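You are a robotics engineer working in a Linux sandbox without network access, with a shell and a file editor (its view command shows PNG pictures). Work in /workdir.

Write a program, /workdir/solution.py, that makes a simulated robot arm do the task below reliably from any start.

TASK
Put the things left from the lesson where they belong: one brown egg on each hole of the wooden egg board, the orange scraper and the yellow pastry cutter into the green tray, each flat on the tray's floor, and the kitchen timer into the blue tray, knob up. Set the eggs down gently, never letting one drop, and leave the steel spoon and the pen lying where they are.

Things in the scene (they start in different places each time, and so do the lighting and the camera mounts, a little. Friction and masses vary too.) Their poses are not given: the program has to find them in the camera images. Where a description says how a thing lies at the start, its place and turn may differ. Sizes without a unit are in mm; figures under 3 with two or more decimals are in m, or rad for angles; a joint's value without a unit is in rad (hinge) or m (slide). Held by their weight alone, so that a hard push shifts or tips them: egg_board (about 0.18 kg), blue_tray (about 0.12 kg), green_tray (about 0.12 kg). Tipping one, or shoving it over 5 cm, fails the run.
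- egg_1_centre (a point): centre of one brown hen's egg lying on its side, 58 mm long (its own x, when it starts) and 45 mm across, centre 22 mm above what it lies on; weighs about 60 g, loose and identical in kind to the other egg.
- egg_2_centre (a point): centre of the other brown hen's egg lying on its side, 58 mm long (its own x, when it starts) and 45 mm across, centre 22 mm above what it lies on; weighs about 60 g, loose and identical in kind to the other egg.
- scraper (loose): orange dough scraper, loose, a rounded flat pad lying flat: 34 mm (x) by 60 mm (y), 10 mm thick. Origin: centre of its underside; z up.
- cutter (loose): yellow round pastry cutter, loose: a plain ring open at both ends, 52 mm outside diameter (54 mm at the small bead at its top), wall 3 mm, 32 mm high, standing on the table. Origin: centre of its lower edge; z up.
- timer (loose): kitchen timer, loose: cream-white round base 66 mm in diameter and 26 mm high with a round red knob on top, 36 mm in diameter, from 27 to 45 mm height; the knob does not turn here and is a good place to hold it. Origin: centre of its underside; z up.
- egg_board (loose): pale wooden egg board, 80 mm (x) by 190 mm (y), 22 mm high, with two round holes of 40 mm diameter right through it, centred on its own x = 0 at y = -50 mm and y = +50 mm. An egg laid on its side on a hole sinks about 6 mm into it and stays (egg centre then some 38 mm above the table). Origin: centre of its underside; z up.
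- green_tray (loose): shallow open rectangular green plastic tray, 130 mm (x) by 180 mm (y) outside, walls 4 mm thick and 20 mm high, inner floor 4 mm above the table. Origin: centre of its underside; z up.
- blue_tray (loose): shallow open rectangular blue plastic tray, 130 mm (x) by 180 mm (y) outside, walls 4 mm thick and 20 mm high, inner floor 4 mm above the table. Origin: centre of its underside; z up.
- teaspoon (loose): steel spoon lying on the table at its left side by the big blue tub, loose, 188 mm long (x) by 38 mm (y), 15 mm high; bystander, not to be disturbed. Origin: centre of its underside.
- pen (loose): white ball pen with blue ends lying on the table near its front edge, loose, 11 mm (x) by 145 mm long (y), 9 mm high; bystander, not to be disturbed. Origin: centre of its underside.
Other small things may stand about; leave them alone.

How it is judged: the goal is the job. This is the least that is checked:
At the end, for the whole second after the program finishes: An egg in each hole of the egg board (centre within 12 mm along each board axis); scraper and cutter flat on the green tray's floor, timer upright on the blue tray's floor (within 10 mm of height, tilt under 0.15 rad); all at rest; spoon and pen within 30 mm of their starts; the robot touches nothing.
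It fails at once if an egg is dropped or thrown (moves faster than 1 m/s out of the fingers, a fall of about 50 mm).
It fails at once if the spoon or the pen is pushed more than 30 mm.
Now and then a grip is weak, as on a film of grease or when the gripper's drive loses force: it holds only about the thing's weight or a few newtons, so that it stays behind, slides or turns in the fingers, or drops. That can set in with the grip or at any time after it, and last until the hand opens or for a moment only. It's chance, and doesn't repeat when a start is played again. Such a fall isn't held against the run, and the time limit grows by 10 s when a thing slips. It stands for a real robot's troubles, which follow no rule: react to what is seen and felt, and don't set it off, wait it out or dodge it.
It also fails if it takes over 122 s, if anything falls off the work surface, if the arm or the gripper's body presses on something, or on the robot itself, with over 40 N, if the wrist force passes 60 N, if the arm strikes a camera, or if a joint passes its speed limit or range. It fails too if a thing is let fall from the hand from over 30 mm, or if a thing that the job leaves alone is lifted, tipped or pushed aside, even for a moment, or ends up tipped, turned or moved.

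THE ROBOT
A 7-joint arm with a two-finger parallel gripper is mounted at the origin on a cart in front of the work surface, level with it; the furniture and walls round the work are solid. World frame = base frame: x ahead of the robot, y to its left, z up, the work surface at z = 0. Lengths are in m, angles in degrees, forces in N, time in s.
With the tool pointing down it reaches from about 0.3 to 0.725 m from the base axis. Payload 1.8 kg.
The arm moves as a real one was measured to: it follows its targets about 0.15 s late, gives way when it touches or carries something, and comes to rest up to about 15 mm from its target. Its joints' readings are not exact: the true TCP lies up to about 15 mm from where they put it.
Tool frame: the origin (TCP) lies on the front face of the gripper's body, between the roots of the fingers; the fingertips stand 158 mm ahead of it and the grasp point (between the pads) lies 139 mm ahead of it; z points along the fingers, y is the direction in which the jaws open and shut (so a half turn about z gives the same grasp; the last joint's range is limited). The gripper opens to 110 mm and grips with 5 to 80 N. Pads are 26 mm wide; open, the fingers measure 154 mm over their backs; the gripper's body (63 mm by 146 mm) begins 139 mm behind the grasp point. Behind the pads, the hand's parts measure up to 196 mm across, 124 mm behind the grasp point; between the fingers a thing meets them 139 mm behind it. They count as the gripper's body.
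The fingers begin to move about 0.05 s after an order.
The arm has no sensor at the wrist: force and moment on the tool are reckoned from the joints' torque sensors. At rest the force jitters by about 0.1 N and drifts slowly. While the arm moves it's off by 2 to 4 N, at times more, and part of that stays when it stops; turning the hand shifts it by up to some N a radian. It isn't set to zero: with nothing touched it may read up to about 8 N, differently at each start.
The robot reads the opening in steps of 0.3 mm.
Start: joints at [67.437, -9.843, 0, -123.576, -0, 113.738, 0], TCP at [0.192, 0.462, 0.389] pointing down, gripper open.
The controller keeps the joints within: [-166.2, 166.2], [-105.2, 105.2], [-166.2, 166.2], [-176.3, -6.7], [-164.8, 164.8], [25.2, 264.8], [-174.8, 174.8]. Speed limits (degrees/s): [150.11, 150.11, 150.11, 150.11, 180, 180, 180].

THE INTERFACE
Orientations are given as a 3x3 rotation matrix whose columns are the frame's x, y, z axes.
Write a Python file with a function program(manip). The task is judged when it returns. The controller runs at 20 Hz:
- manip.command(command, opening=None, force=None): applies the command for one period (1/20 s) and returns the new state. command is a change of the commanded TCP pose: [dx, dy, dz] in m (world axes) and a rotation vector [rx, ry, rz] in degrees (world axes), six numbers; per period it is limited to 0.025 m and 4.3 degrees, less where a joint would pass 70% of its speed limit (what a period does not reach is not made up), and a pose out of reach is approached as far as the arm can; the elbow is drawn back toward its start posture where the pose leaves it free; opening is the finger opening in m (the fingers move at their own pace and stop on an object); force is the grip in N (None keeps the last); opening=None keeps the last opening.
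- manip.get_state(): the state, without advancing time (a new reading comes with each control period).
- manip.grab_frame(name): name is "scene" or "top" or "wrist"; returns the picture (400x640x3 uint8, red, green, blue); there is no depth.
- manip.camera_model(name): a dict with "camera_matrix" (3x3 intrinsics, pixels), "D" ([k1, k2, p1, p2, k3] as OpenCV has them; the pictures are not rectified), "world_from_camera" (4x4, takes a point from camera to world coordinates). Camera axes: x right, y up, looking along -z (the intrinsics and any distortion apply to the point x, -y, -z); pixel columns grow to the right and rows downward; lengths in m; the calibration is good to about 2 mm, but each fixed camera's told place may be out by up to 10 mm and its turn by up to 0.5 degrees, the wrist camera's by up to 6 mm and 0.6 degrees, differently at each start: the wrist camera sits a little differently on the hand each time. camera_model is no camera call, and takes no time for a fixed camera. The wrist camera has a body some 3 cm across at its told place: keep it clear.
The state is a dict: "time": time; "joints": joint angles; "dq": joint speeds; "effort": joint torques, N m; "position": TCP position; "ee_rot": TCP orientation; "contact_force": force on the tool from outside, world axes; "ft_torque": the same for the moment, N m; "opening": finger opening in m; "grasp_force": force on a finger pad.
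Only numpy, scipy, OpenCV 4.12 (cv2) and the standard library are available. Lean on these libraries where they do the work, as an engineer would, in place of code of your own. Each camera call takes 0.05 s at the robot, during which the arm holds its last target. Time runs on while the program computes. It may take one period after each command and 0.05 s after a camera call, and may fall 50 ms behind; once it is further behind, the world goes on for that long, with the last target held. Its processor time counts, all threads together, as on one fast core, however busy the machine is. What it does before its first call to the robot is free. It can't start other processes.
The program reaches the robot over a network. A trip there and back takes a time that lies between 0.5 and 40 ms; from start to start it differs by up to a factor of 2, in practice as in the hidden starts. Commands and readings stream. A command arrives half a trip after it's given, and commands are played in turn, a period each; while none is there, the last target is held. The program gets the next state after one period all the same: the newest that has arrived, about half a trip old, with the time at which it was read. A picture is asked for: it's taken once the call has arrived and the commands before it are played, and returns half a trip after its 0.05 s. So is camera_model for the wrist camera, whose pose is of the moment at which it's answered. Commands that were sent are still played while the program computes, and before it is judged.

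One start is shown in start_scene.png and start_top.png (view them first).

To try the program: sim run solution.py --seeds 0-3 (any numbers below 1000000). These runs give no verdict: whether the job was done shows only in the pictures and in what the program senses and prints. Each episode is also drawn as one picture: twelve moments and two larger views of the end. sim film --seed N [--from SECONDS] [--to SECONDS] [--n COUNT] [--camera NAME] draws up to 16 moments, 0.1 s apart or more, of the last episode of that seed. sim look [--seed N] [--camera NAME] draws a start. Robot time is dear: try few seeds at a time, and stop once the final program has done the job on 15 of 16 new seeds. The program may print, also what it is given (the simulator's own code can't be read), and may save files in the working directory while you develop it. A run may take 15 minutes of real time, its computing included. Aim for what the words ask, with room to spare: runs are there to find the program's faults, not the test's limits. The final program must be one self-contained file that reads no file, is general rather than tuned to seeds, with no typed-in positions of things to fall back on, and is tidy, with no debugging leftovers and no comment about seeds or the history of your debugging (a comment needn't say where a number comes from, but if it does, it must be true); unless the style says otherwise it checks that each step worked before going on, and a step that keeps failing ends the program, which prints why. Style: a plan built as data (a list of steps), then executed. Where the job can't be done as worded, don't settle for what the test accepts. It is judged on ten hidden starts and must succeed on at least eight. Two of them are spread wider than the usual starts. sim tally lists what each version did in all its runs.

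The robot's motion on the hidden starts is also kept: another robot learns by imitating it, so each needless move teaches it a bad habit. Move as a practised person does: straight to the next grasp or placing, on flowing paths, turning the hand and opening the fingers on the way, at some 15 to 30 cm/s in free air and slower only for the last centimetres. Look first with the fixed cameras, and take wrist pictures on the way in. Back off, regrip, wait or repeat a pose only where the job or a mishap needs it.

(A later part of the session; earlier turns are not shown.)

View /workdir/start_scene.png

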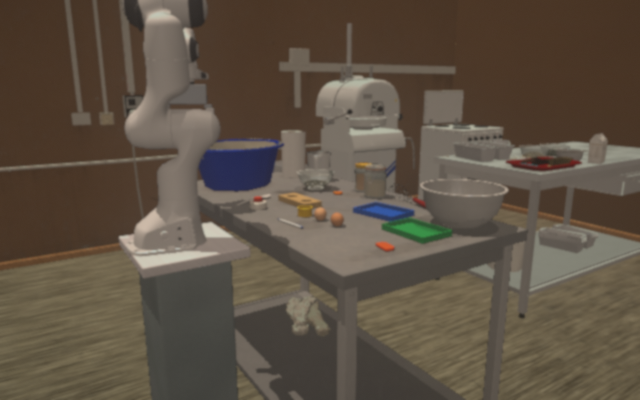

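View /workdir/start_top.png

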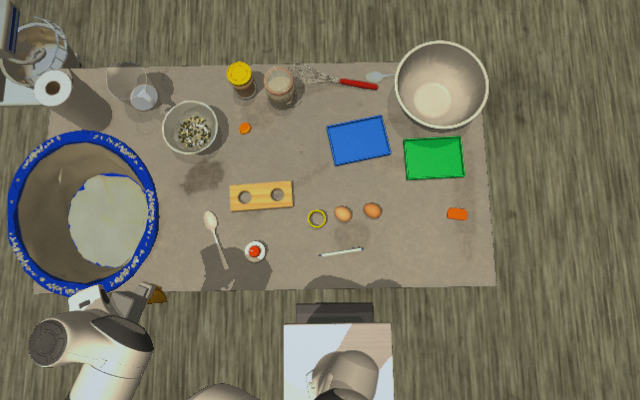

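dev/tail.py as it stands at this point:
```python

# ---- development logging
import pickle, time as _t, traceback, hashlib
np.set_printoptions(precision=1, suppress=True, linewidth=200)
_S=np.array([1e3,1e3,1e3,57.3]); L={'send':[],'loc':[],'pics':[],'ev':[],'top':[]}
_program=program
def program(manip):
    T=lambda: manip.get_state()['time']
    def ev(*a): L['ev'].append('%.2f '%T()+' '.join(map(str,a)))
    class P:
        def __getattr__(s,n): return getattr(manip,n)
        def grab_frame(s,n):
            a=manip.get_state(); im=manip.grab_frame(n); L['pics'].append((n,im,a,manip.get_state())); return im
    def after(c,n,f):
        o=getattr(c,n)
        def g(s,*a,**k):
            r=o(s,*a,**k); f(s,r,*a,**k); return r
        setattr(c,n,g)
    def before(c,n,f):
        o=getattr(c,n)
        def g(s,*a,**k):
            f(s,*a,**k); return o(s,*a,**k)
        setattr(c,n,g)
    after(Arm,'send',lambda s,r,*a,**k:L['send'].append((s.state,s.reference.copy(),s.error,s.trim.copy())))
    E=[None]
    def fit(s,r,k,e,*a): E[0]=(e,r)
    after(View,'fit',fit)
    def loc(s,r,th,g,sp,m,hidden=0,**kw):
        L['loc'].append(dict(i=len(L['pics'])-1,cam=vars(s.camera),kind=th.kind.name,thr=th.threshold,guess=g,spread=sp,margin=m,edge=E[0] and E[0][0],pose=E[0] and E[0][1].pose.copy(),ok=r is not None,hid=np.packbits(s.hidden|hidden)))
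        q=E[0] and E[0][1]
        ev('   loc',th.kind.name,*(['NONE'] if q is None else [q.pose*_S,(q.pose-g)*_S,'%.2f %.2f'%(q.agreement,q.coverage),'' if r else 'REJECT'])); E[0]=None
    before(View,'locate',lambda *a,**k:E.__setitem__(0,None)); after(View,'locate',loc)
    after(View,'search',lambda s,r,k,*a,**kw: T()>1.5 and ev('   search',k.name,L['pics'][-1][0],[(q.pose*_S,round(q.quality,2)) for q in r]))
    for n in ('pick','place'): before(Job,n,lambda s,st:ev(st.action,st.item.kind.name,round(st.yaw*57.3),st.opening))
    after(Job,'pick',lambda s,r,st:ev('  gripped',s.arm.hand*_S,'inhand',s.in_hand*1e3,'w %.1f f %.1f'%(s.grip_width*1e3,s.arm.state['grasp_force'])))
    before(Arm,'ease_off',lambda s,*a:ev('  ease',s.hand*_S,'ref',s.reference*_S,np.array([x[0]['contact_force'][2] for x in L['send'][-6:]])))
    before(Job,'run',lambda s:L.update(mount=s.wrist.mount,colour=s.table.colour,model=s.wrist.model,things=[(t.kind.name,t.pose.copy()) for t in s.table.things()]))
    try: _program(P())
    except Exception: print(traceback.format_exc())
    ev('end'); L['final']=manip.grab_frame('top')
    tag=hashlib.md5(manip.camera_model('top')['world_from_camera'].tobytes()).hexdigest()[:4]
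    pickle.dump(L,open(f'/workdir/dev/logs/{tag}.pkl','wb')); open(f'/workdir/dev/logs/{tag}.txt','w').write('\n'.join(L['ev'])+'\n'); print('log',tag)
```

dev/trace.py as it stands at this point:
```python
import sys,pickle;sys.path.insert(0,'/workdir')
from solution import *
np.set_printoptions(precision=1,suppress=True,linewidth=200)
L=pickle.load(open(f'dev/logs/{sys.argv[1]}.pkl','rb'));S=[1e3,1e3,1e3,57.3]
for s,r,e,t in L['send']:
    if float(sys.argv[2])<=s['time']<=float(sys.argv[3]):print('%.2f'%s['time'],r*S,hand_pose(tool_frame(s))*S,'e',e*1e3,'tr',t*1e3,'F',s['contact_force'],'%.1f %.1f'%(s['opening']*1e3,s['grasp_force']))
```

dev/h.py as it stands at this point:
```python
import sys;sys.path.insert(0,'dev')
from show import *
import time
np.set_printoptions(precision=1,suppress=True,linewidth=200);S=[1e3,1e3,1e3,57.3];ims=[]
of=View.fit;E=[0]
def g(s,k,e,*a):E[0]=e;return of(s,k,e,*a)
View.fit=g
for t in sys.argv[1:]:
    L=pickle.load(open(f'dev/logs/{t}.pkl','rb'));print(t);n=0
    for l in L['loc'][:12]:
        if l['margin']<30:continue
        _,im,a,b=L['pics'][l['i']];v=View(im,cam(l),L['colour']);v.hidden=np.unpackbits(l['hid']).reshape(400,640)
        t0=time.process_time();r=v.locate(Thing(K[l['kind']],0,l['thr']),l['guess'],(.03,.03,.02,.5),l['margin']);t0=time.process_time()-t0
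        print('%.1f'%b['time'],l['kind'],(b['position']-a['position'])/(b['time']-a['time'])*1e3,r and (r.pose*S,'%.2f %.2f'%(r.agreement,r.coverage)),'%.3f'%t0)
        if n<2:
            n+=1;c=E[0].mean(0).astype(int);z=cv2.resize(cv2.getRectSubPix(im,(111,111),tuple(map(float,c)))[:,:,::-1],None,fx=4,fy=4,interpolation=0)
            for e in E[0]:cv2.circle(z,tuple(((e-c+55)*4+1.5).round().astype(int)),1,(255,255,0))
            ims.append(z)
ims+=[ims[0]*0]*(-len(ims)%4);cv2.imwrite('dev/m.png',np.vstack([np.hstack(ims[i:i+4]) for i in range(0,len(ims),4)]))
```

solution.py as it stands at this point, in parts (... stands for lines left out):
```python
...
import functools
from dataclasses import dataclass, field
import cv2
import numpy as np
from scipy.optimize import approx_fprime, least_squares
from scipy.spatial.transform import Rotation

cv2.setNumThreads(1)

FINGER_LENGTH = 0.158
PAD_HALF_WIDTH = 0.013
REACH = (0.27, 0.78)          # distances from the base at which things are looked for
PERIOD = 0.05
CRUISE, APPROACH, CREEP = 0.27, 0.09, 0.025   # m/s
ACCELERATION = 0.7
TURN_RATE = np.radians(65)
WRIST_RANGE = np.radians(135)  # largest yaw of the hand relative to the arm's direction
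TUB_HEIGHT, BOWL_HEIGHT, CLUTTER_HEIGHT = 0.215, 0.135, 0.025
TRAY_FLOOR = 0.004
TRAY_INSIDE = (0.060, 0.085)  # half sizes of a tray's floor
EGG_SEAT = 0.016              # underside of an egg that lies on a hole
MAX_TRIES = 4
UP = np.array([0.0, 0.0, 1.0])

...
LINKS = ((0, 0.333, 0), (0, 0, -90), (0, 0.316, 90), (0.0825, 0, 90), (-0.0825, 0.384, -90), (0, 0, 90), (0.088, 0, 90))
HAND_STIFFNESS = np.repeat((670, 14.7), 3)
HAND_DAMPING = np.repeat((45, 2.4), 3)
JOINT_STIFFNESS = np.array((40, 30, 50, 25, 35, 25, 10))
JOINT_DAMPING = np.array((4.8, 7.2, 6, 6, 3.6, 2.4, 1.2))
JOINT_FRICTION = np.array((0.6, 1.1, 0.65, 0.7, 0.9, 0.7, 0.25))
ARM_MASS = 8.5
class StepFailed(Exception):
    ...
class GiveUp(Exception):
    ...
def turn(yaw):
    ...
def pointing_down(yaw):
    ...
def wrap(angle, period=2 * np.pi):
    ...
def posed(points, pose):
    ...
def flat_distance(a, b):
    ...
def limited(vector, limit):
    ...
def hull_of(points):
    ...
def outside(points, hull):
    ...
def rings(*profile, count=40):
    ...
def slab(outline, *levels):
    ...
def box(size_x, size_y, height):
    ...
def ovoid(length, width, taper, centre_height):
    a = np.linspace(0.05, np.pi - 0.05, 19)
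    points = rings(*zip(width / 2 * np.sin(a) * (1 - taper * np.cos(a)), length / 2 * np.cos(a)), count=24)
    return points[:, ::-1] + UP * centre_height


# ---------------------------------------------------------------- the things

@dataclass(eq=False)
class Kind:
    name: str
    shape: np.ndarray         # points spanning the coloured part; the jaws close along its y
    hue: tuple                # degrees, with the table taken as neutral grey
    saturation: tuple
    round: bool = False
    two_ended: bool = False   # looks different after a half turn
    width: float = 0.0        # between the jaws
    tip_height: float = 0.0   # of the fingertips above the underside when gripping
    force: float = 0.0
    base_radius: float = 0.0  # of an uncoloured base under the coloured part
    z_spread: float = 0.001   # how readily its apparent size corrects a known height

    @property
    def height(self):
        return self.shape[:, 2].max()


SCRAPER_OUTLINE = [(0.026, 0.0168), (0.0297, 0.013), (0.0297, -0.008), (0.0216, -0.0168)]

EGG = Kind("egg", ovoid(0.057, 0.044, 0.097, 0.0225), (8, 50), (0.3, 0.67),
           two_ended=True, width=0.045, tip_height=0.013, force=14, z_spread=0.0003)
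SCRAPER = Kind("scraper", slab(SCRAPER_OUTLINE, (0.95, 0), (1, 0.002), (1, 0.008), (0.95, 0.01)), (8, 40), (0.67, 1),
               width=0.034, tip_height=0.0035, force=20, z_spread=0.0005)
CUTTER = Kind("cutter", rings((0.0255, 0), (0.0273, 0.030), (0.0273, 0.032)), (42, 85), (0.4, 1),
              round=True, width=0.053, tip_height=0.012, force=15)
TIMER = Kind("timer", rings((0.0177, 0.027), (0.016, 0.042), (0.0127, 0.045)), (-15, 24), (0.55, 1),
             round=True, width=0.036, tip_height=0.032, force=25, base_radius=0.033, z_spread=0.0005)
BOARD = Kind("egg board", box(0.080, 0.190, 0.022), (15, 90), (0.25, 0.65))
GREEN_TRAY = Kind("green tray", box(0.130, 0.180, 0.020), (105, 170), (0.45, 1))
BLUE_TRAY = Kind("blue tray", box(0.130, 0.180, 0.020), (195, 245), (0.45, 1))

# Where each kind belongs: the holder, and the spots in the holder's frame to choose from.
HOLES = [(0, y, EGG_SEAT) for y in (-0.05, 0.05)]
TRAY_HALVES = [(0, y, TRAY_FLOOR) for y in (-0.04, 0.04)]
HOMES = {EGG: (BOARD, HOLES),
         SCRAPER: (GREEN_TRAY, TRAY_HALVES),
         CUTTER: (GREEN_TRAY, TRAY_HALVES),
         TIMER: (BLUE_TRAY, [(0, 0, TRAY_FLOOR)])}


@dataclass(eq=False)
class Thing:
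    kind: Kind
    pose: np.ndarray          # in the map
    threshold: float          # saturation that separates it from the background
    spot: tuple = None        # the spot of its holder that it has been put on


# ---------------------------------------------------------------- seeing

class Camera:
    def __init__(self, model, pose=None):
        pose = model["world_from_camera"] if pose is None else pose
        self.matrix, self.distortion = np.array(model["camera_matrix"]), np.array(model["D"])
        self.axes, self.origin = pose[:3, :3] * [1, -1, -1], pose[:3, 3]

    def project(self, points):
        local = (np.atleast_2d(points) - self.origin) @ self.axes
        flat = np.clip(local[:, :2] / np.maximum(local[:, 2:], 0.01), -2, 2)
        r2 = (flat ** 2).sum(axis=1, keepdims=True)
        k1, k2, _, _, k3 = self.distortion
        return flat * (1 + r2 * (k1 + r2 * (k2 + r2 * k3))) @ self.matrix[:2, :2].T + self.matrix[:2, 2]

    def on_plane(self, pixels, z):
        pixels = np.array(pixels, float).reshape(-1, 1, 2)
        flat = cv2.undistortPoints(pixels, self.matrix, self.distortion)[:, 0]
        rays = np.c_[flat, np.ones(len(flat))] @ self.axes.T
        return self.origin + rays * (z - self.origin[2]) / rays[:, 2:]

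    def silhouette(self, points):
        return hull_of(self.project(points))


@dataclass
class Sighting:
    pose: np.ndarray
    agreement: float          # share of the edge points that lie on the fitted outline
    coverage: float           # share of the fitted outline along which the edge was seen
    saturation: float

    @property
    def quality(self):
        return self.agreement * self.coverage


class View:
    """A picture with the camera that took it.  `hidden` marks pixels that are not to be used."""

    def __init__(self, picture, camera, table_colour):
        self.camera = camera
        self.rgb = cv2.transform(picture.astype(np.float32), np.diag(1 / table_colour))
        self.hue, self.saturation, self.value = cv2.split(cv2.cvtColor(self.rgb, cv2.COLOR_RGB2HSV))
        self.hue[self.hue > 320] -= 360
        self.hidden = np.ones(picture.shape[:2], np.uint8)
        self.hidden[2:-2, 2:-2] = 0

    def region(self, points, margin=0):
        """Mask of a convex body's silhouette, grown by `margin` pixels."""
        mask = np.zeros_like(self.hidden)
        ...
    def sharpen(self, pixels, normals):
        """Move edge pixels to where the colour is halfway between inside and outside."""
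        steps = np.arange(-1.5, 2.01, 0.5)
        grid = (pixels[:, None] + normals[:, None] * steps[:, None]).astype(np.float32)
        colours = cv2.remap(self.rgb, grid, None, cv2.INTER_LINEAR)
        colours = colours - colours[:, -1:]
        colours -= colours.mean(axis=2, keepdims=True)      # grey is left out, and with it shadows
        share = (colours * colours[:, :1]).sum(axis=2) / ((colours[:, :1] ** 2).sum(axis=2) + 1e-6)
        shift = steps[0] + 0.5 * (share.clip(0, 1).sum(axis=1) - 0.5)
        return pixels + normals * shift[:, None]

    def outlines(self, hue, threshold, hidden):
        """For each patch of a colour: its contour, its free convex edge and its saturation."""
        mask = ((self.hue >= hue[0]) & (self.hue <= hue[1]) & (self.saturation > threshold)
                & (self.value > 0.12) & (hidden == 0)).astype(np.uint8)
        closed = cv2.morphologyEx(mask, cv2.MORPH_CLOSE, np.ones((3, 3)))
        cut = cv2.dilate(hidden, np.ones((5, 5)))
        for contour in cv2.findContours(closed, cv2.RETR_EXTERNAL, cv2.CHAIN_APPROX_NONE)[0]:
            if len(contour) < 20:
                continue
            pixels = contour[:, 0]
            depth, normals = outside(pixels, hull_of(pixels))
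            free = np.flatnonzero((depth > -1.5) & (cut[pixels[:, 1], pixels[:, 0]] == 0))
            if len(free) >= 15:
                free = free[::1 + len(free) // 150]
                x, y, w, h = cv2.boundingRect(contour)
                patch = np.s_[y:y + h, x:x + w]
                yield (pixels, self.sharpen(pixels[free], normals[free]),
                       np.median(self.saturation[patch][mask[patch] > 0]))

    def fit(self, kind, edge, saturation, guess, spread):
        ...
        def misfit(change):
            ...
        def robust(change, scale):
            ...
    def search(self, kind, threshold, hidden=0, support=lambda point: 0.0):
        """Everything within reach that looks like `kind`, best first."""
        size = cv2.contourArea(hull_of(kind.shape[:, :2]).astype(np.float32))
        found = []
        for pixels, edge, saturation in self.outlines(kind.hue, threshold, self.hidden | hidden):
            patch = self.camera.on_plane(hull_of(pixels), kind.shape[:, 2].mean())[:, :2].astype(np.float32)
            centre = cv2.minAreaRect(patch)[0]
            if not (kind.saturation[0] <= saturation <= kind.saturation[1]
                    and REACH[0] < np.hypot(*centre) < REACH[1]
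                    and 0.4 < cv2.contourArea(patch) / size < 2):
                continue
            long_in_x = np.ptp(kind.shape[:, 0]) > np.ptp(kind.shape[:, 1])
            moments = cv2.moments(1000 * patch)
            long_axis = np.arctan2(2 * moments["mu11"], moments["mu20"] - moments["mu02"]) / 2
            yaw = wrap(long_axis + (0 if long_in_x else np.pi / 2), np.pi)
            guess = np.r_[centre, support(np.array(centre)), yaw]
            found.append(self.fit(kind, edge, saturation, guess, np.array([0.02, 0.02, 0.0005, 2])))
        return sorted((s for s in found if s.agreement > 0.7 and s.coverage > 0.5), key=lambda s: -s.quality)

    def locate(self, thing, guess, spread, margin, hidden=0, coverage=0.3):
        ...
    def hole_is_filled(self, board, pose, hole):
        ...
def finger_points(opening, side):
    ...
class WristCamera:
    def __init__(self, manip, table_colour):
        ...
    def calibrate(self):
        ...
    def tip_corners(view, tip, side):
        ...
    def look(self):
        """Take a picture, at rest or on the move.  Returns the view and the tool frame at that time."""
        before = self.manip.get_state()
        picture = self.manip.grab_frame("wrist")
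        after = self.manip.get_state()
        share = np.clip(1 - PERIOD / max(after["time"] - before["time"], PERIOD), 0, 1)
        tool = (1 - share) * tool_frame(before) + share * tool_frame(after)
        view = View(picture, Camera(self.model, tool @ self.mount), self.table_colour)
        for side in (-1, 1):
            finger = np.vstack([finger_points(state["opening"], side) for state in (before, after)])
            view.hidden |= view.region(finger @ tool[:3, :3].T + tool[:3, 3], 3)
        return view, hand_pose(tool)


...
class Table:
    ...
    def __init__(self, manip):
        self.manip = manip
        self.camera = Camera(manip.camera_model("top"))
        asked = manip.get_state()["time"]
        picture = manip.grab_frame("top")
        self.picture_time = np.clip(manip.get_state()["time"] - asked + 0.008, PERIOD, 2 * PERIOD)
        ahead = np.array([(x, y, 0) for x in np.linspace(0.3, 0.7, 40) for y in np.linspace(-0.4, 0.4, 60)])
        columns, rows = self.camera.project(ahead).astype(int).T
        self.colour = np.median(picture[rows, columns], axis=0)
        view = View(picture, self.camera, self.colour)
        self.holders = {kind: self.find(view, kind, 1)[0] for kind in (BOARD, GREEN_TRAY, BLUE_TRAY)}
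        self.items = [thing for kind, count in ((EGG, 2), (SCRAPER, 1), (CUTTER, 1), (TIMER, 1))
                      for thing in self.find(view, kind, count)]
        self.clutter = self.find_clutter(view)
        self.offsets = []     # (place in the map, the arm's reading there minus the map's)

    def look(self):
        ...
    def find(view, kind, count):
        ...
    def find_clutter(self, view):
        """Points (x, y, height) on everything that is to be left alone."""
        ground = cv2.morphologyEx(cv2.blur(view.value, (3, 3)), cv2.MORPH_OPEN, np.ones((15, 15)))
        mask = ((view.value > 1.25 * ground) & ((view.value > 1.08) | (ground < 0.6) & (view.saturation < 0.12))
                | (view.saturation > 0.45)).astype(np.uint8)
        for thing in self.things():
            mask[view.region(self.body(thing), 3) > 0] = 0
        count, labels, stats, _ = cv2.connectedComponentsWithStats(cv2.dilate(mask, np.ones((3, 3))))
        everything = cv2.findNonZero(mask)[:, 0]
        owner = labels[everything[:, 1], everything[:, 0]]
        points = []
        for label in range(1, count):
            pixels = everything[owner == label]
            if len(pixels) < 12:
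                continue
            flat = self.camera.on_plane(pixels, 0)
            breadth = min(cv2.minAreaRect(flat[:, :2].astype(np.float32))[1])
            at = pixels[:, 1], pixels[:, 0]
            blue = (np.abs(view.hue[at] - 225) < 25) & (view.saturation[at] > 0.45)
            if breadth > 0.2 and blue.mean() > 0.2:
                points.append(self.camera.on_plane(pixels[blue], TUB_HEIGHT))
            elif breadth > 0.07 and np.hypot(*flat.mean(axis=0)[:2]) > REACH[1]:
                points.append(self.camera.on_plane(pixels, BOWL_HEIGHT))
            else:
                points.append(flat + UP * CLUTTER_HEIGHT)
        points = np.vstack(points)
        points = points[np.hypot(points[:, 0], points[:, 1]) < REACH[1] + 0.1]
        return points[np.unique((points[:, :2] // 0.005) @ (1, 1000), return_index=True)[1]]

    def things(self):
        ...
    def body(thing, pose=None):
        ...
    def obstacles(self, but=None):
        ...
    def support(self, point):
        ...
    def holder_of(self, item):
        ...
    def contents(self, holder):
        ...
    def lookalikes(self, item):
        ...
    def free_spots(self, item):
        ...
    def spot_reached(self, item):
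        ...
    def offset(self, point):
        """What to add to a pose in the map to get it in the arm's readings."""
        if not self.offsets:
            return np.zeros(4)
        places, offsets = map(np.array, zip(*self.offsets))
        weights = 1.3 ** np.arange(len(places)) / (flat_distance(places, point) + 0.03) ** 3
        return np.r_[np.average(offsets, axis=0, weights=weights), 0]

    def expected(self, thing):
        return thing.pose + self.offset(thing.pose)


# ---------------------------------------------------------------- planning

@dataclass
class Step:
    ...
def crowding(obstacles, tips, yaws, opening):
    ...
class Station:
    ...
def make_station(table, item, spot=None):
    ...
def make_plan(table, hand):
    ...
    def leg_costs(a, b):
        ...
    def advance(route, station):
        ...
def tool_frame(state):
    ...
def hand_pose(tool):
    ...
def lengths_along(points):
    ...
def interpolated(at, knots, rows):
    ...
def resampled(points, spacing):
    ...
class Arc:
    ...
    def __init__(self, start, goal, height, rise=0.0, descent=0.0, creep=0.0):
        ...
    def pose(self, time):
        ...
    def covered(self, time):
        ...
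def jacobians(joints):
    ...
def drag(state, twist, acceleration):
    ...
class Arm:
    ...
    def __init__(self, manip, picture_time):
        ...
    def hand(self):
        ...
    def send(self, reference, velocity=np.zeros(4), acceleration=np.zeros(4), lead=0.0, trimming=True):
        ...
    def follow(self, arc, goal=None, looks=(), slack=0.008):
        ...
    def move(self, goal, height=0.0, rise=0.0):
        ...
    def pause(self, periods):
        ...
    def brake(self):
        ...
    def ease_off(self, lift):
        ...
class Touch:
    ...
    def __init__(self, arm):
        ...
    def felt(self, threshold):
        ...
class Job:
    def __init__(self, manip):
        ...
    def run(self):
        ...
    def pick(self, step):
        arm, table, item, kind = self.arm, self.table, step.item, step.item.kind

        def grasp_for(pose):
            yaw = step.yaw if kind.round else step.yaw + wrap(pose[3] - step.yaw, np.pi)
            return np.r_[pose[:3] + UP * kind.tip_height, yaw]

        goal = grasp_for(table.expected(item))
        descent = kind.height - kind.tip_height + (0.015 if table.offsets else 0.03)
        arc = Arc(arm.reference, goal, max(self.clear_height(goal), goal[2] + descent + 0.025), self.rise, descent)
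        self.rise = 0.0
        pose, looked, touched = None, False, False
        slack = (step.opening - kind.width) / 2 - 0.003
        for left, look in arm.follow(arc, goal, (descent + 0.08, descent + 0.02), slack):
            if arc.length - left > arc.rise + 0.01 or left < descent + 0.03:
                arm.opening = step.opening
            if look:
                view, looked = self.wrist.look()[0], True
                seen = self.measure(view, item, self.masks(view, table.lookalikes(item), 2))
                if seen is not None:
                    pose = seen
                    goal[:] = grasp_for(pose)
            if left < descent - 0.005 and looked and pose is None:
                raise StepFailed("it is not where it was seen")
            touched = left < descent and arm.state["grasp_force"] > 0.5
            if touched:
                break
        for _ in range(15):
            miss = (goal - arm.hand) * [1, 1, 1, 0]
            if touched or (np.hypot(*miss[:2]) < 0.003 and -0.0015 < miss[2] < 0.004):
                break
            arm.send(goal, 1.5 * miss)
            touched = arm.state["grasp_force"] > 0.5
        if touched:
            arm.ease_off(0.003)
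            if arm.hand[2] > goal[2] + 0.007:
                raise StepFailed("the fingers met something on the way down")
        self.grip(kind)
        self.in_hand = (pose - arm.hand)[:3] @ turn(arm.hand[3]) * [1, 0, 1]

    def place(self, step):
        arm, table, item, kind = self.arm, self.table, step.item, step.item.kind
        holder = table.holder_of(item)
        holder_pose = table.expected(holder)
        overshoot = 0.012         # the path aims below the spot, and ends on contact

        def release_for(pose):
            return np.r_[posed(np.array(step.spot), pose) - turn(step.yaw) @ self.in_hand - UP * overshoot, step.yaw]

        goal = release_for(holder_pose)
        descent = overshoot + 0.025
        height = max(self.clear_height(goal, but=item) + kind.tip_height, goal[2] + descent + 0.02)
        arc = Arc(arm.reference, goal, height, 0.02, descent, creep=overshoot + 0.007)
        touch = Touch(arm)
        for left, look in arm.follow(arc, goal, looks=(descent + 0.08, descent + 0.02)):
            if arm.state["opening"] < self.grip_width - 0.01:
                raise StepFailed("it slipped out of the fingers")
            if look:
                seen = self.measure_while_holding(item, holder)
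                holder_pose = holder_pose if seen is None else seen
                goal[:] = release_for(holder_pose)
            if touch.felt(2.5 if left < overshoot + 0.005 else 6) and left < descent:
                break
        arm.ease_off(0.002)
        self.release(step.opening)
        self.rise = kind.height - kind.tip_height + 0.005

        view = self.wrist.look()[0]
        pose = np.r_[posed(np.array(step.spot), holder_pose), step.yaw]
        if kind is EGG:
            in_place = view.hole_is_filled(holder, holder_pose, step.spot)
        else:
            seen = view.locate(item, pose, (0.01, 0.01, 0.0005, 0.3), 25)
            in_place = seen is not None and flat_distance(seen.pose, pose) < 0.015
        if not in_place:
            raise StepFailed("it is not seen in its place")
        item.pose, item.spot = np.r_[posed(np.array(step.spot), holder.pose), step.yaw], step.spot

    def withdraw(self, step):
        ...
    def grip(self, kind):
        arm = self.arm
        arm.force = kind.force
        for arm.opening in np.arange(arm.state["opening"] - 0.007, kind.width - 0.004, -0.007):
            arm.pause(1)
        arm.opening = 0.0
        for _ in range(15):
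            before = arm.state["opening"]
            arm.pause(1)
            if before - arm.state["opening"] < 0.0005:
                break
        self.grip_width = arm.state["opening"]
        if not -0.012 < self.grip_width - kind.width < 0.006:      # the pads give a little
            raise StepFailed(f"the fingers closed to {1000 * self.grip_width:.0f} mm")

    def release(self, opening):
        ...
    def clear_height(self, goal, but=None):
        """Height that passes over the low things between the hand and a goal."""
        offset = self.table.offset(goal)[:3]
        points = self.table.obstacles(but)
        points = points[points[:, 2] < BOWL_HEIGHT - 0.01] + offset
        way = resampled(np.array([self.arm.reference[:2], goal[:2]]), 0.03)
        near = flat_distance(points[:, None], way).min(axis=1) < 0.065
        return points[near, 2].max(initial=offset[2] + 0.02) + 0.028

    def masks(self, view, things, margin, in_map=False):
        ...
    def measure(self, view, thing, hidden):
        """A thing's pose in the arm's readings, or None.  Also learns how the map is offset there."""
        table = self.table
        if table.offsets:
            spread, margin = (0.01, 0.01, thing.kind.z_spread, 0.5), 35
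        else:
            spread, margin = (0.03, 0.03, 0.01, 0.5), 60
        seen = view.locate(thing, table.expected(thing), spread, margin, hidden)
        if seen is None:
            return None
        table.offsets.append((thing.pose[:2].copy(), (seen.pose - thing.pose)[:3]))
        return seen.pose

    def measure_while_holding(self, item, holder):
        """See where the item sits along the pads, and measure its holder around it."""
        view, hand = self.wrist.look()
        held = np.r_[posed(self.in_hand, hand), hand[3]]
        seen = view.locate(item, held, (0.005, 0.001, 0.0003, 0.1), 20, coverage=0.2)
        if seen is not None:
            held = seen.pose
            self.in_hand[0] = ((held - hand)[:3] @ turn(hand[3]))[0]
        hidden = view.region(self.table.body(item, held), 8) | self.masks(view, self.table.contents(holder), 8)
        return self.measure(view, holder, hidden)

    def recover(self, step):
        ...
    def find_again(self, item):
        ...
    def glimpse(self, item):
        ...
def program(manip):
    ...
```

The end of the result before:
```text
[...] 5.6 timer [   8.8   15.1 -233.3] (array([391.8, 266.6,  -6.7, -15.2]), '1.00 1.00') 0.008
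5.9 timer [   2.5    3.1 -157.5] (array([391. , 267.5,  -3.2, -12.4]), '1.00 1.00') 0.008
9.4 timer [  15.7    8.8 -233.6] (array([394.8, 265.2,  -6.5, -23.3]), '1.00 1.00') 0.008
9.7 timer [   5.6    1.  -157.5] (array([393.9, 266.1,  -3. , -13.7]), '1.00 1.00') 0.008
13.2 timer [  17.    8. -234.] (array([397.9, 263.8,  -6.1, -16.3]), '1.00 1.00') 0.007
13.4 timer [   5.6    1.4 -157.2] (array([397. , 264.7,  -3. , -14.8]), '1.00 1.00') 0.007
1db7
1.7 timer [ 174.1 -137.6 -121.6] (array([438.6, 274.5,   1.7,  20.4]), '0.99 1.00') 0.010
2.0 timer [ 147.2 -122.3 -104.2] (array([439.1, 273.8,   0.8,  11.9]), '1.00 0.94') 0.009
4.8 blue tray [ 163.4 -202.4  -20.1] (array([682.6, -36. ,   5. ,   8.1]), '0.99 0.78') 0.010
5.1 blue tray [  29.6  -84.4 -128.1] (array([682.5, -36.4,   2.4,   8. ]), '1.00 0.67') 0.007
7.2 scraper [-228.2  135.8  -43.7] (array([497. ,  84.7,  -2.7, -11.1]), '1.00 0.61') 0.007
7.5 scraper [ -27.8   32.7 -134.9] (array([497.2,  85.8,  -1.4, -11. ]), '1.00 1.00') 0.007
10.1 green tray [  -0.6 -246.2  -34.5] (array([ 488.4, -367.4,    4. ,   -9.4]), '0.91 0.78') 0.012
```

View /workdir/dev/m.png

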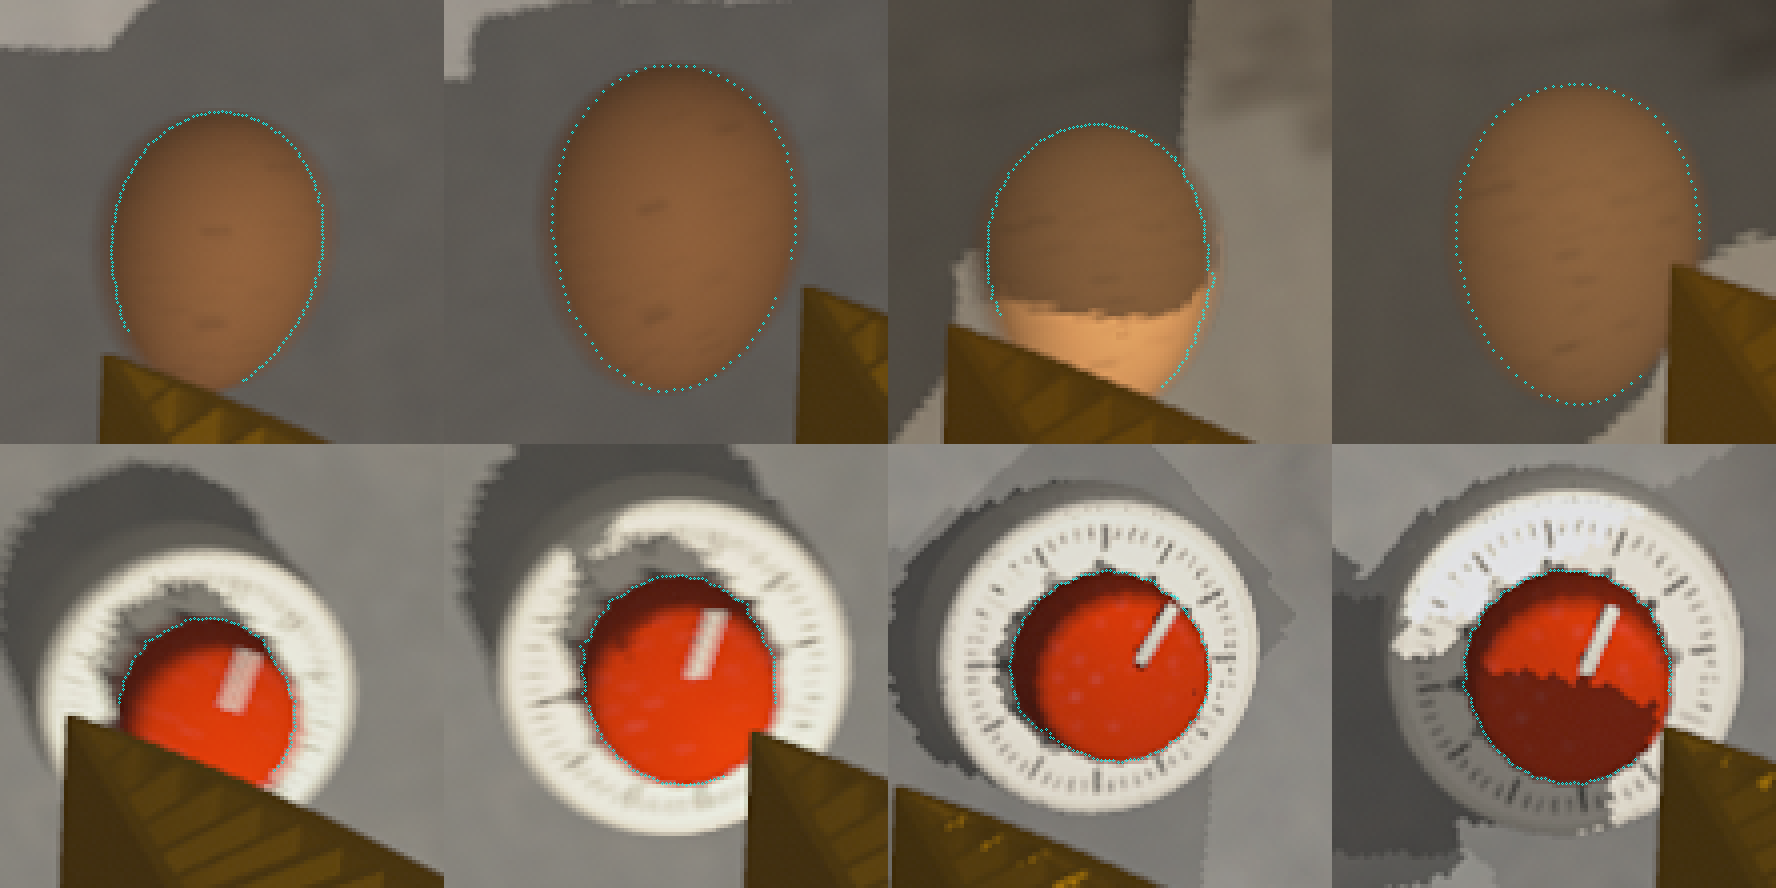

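```bash
cd /workdir; python3 - <<'E'
exec(open('/workdir/dev/ed.py').read())
rep('''    """A picture with the camera that took it.  `hidden` marks pixels that are not to be used."""

    def __init__(self, picture, camera, table_colour):
        self.camera = camera
''','''    """A picture with the camera that took it.

    `smear` is how far, in pixels, motion may have blurred it; `hidden` marks pixels not to be used.
    """

    def __init__(self, picture, camera, table_colour, smear=(0.0, 0.0)):
        self.camera, self.smear = camera, smear
''')
between("        steps = np.arange(-1.5","    def outlines",'''        steps = np.linspace(-1, 1, 17)
        spans = normals * (1.8 + 0.6 * np.abs(normals @ self.smear))[:, None]
        for _ in range(2):
            grid = (pixels[:, None] + spans[:, None] * steps[:, None]).astype(np.float32)
            colours = cv2.remap(self.rgb, grid, None, cv2.INTER_LINEAR, borderMode=cv2.BORDER_REPLICATE)
            colours = colours - colours[:, -1:]
            colours -= colours.mean(axis=2, keepdims=True)      # grey is left out, and with it shadows
            inner = colours[np.arange(len(colours)), (colours[:, :8] ** 2).sum(axis=2).argmax(axis=1)][:, None]
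            share = (colours * inner).sum(axis=2) / ((inner ** 2).sum(axis=2) + 1e-6)
            share = np.maximum.accumulate(share.clip(0, 1)[:, ::-1], axis=1)
            pixels = pixels + spans * ((share.sum(axis=1, keepdims=True) - 0.5) / 8 - 1)
        return pixels

''')
rep("self.sharpen(pixels[free], normals[free])","self.sharpen(pixels[free] + 0.5 * normals[free], normals[free])")
rep('''        view = View(picture, Camera(self.model, tool @ self.mount), self.table_colour)
''','''        first, camera, last = (Camera(self.model, frame @ self.mount)
                               for frame in (tool_frame(before), tool, tool_frame(after)))
        below = tool[:3, 3] * [1, 1, 0]
        smear = (last.project(below) - first.project(below))[0] * EXPOSURE / elapsed
        view = View(picture, camera, self.table_colour, smear)
''')
rep('''        share = np.clip(1 - PERIOD / max(after["time"] - before["time"], PERIOD), 0, 1)
''','''        elapsed = max(after["time"] - before["time"], PERIOD)
        share = 1 - PERIOD / elapsed
''')
rep("PERIOD = 0.05\n","PERIOD = 0.05\nEXPOSURE = 0.025              # longest exposure of the wrist camera that is allowed for\n")
between("    z_spread: float","\n","    z_error: float = 0.001    # of a height judged from its apparent size in a sharp picture")
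rep("z_spread=0.0003","z_error=0.003");rep("force=20, z_spread=0.0005","force=20, z_error=0.0015");rep("z_spread=0.0005","z_error=0.002");rep("force=15)","force=15, z_error=0.0015)")
between("        if not self.offsets:\n            return np.zeros(4)","    def expected",'''        if not self.offsets:
            return np.zeros(4)
        places, shifts = map(np.array, zip(*self.offsets))
        weights = 2.0 ** np.arange(len(places)) / (flat_distance(places, point) + 0.03) ** 4
        return np.r_[np.average(shifts, axis=0, weights=weights), self.level(point), 0]

    def level(self, point):
        """The table's height in the arm's readings, from zero and all heights seen near a point."""
        places, heights, errors = map(np.array, zip(*self.levels))
        weights = 1 / (errors ** 2 + (0.012 * flat_distance(places, point)) ** 2)
        return weights @ heights / (weights.sum() + 1 / 0.007 ** 2)

''')
rep("""minus the map's)
""","""minus the map's)
        self.levels = []      # (place in the map, the table's height seen there, its uncertainty)
""")
between("        if table.offsets:\n            spread","    def measure_while",'''        seen = view.locate(thing, table.expected(thing), (0.03, 0.03, 0.006, 0.5), 50 if table.offsets else 65, hidden)
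        if seen is None:
            return None
        place, height = thing.pose[:2].copy(), seen.pose[2] - thing.pose[2]
        error = thing.kind.z_error * (1 + np.linalg.norm(view.smear) / 3) / seen.quality
        table.levels.append((place, height, error))
        ray = posed(thing.kind.shape.mean(axis=0), seen.pose) - view.camera.origin
        seen.pose[:3] += ray / ray[2] * (table.level(place) - height)
        table.offsets.append((place, seen.pose[:2] - place))
        return seen.pose

''')
rep("(descent + 0.08, descent + 0.02), slack","(descent + 0.07, descent + 0.005), slack")
rep("looks=(descent + 0.08, descent + 0.02)","looks=(descent + 0.07, descent + 0.01)")
rep("""        arc = Arc(arm.reference, goal, max(self.clear_height(goal), goal[2] + descent + 0.025), self.rise, descent)
""","""        height = max(self.clear_height(goal), goal[2] + descent + 0.025)
        arc = Arc(arm.reference, goal, height, self.rise, descent, creep=0.009 - kind.tip_height)
""")
rep("0.02, 0.02, 0.0005, 2","0.02, 0.02, 0.001, 2")
rep("kind.width - 0.004, -0.007):\n            arm.pause(1)","kind.width - 0.004, -0.007):\n            arm.send(arm.reference)")
rep("breadth = min(cv2.minAreaRect(flat[:, :2].astype(np.float32))[1])","breadth, length = sorted(cv2.minAreaRect(flat[:, :2].astype(np.float32))[1])")
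rep("on_plane(pixels, BOWL_HEIGHT))","on_plane(pixels, np.clip(0.55 * length, *BOWL_HEIGHTS)))")
rep("TUB_HEIGHT, BOWL_HEIGHT, CLUTTER_HEIGHT = 0.215, 0.135, 0.025","TUB_HEIGHT, BOWL_HEIGHTS, CLUTTER_HEIGHT = 0.215, (0.1, 0.135), 0.02")
rep("< BOWL_HEIGHT - 0.01]","< BOWL_HEIGHTS[0] - 0.01]")
save()
E
sed -i 's/s.trim.copy())/s.trim.copy(),s.commanded.copy())/' dev/tail.py; sed -i 's/for s,r,e,t in/for s,r,e,t,*_ in/' dev/trace.py
sed -i "s/v=View(im,cam(l),L\['colour'\])/c0,c1=[Camera(L['model'],tool_frame(x)@L['mount']) for x in (a,b)];P=a['position']*[1,1,0];v=View(im,cam(l),L['colour'],(c1.project(P)-c0.project(P))[0]*EXPOSURE\/(b['time']-a['time']))/; s/,l\['margin'\]);t0/,55);t0/" dev/h.py; python3 dev/h.py 3e32 967e e675 1db7 cd0c;  export OPENBLAS_NUM_THREADS=1; python3 dev/off.py | grep -E "\(|the|^\["; python3 dev/e.py | head -18
```

```text
3e32
1.3 egg [ 178.8 -111.1 -151.8] (array([375.6, 350.5,  -8.8,  57. ]), '0.84 0.89') 0.019
1.6 egg [ 136.7  -82.9 -179.9] (array([373.5, 353.6,  -0.3,  58.1]), '0.67 0.89') 0.014
6.4 egg [   9.5    7.  -248.6] (array([372.4, 353.7,  -0.2, 233.9]), '1.00 1.00') 0.010
6.7 egg [ -13.5   26.  -148.3] (array([371. , 354.9,   2.2, 233.3]), '1.00 1.00') 0.013
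10.9 egg [  13.8    5.1 -248.4] (array([372.4, 353.7,  -0.1, 234.2]), '1.00 1.00') 0.013
11.3 egg [   3.5   -0.5 -149. ] None 0.011
14.9 egg [   9.     9.5 -248.2] (array([372.4, 353.7,  -0.1, 233.9]), '1.00 1.00') 0.013
15.2 egg [   0.6    2.1 -149.1] None 0.012
967e
2.0 egg [217.8 -72.6 -99.2] (array([550.1, 340.8,  -7.9,  80.6]), '0.77 0.78') 0.016
2.3 egg [ 163.8  -51.4 -138.4] (array([547.2, 342.7,   3.6,  87.1]), '0.78 0.78') 0.013
5.9 egg board [  53.3 -249.8   -4.2] (array([ 655.8, -308.9,    7.1,    1.4]), '1.00 0.56') 0.010
6.2 egg board [ -51.8 -192.9  -61.2] (array([ 655.2, -307.8,    6.4,    1.7]), '0.96 0.50') 0.011
8.0 cutter [-260.8   66.    -2. ] (array([ 511.2, -226.3,    0.1,   46.9]), '0.99 1.00') 0.013
8.3 cutter [ -77.6   27.4 -122.8] (array([ 514. , -226.5,    0.6,   53.2]), '1.00 1.00') 0.010
14.3 scraper [   4.8 -189.5 -180.3] (array([ 427.1, -136.3,   -3.2,    6.7]), '0.96 0.83') 0.009
14.6 scraper [  14.7  -19.  -139.4] (array([ 427.5, -133. ,   -0.5,    6.4]), '1.00 1.00') 0.010
18.4 scraper [   9.4    1.8 -241.1] (array([ 427.5, -134.3,   -1.8,    6.4]), '1.00 1.00') 0.009
18.6 scraper [   6.2    1.2 -154.9] (array([ 427.4, -133. ,   -0.6,    6.5]), '1.00 1.00') 0.011
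e675
1.6 timer [ 147.8 -155.2 -123.7] (array([396.1, 258.7, -22.1, -61.4]), '0.86 0.61') 0.012
1.9 timer [ 125.4  -84.4 -175.6] (array([393.2, 264.2,  -7.8, -56. ]), '0.81 0.83') 0.010
5.6 timer [   8.8   15.1 -233.3] (array([391.8, 266.8,  -5.6, -15.9]), '0.99 1.00') 0.009
5.9 timer [   2.5    3.1 -157.5] (array([391. , 267.6,  -2.5, -12.2]), '1.00 1.00') 0.008
9.4 timer [  15.7    8.8 -233.6] (array([394.8, 265.4,  -5.4, -23.8]), '0.98 1.00') 0.008
9.7 timer [   5.6    1.  -157.5] (array([394. , 266.3,  -2.4, -11.7]), '1.00 1.00') 0.008
13.2 timer [  17.    8. -234.] (array([397.9, 263.9,  -5.5, -17.2]), '0.98 1.00') 0.009
13.4 timer [   5.6    1.4 -157.2] (array([397.1, 264.9,  -2.4, -17.8]), '1.00 1.00') 0.009
1db7
1.7 timer [ 174.1 -137.6 -121.6] (array([438.7, 273.9,  -0. ,  -5.4]), '0.84 0.89') 0.012
2.0 timer [ 147.2 -122.3 -104.2] (array([438.7, 273.4,  -1.6,   9.5]), '0.89 0.94') 0.011
4.8 blue tray [ 163.4 -202.4  -20.1] (array([682.6, -36. ,   4.9,   8.1]), '0.99 0.78') 0.010
5.1 blue tray [  29.6  -84.4 -128.1] (array([682.4, -36.4,   2.3,   8. ]), '1.00 0.67') 0.008
7.2 scraper [-228.2  135.8  -43.7] (array([495.4,  85.2,  -5.9, -11.1]), '1.00 0.61') 0.009
7.5 scraper [ -27.8   32.7 -134.9] (array([497.1,  85.8,  -1.9, -11. ]), '1.00 1.00') 0.008
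10.1 green tray [  -0.6 -246.2  -34.5] (array([ 488.4, -367.4,    4.1,   -9.3]), '0.96 0.83') 0.011
cd0c
2.1 timer [ 131.4 -203.4  -97.1] (array([428.3, 105.3,   1. , -81.1]), '1.00 0.56') 0.010
2.5 timer [  72.9 -101.1  -89.6] (array([428. , 105.1,   0. , -94.8]), '0.89 1.00') 0.009
5.2 timer [-41.1 -15.   31. ] (array([428.6, 104.1,   1.8, -42. ]), '1.00 1.00') 0.009
5.3 timer [-68.6 -27.9 -53.7] (array([428.9, 103.9,   0.5, -43.9]), '0.99 1.00') 0.009
7.1 blue tray [248.2  79.2 -43.1] (array([571. , 144.9,   2.5,   2.6]), '1.00 0.72') 0.008
7.4 blue tray [136.4  35.4 -54.6] (array([570.5, 145.1,   2.5,   2.6]), '1.00 0.72') 0.009
9.3 scraper [-38.4 219.3 -49.7] (array([545.3, 299.8,  -0.4,  40.3]), '1.00 1.00') 0.008
9.6 scraper [   8.9   60.  -145.5] (array([545.1, 299.8,   1.4,  40.3]), '1.00 1.00') 0.007
2 0.36 0.09 [2.7 5.1 1.3] t7 t-22 e-26(1.7) e-22 e-27 e-15 c-15 c0 s1 s0
12 0.33 0.08 [-1.6  1.8  4.3] e123 e38 e32 e0 c-30 c-30 s-40(0.4) s-38 t-38 t-38
23 0.32 0.09 [ 1.6 -0.1 -1.7] e92 e82 e81(0.3) e38 t15 t15 c15 c7 s7 s7
24 0.31 0.12 [-5.   5.8 -1.2] s74(0.7) s53 c0 c0 e-30 e-38 e-55 e-22 t-22 t-22
25 0.29 0.08 [5.1 2.6 1.9] e60(4.7) e60 t60 t60 s59 s15 e-10 e-7 c-7 c0
28 0.30 0.08 [-3.6  3.2 -1.6] t38 t0 s-9 s-30 c-38 c-45 e-78 e7 e11 e30(0.7)
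29 0.38 0.07 [3.2 0.5 3.3] e16 e7(0.7) t7 t7 s8 s-75 e-102 e-30 c-30 c-30
30 0.30 0.08 [ 2.6  1.3 -2.3] e40 e30 t30 t22 c22 c-38 s-59 s-60 e-102(8.5) e-75
[0.7 1.1 1.3] [2.6 2.6 2.5]
scraper (array([544.52, 301.25,   2.31,  39.91]), np.float64(1.0), np.float64(1.0))
scraper (array([545.7 , 301.69,   3.2 ,  40.51]), np.float64(1.0), np.float64(1.0))
scraper (array([545.14, 300.8 ,   2.81,  40.5 ]), np.float64(1.0), np.float64(1.0))
blue tray (array([570.7 , 146.06,   2.78,   2.64]), np.float64(1.0), np.float64(1.0))
timer (array([ 427.87,  107.52,    3.83, -105.65]), np.float64(1.0), np.float64(1.0))
timer (array([ 428.89,  105.06,    3.19, -100.54]), np.float64(1.0), np.float64(1.0))
timer (array([ 428.54,  106.34,    3.39, -100.38]), np.float64(1.0), np.float64(1.0))
green tray (array([688.62, -61.68,   3.35,   4.17]), np.float64(0.9929078014184397), np.float64(1.0))
egg (array([ 528.33, -104.41,    4.09,   34.79]), np.float64(1.0), np.float64(1.0))
egg (array([ 528.86, -105.94,    4.68,   37.23]), np.float64(1.0), np.float64(1.0))
egg (array([ 528.96, -104.79,    4.13,   36.38]), np.float64(1.0), np.float64(1.0))
egg (array([ 369.96, -232.99,    1.59,  -74.75]), np.float64(1.0), np.float64(1.0))
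egg (array([ 369.48, -232.89,   -1.46,  -74.61]), np.float64(1.0), np.float64(1.0))
egg (array([ 369.67, -232.94,    0.69,  -75.55]), np.float64(1.0), np.float64(1.0))
egg board (array([ 516.09, -339.34,    3.88,   -3.53]), np.float64(1.0), np.float64(1.0))
cutter (array([ 369.96, -428.34,    3.24,   15.62]), np.float64(1.0), np.float64(1.0))
cutter (array([ 370.02, -428.9 ,    3.53,   23.76]), np.float64(1.0), np.float64(1.0))
cutter (array([ 370.16, -428.48,    3.56,   15.7 ]), np.float64(1.0), np.float64(1.0))
Traceback (most recent call last):
  File "/workdir/dev/e.py", line 26, in <module>
    r=least_squares(lambda x:np.concatenate([outside(e,c.silhouette(posed(f(x[4:]),x[:4])))[0] for c,e,_ in o]),np.r_[o[-1][2],q],x_scale='jac',loss='soft_l1',f_scale=.5)
  File "/workdir/dev/e.py", line 26, in <lambda>
    r=least_squares(lambda x:np.concatenate([outside(e,c.silhouette(posed(f(x[4:]),x[:4])))[0] for c,e,_ in o]),np.r_[o[-1][2],q],x_scale='jac',loss='soft_l1',f_scale=.5)
                                                                          ~^^^^^^^
  File "/workdir/dev/e.py", line 23, in <lambda>
    F={'egg':(egg,[.058,.045,.001]),'timer':(lambda q:rings((q[0],.027),(q[1],.043),(q[1]-.002,.045)),[.018,.017]),'cutter':(lambda q:rings((q[0],0),(q[1],.030),(q[1],.032)),[.026,.027]),'scraper':(lambda q:box(q[0],q[1],.01,q[2]),[.06,.034,.008])}
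                                                                                                                                                                                                               ~~~^^^^^^^^^^^^^^^^^^^^
TypeError: box() takes 3 positional arguments but 4 were given
```

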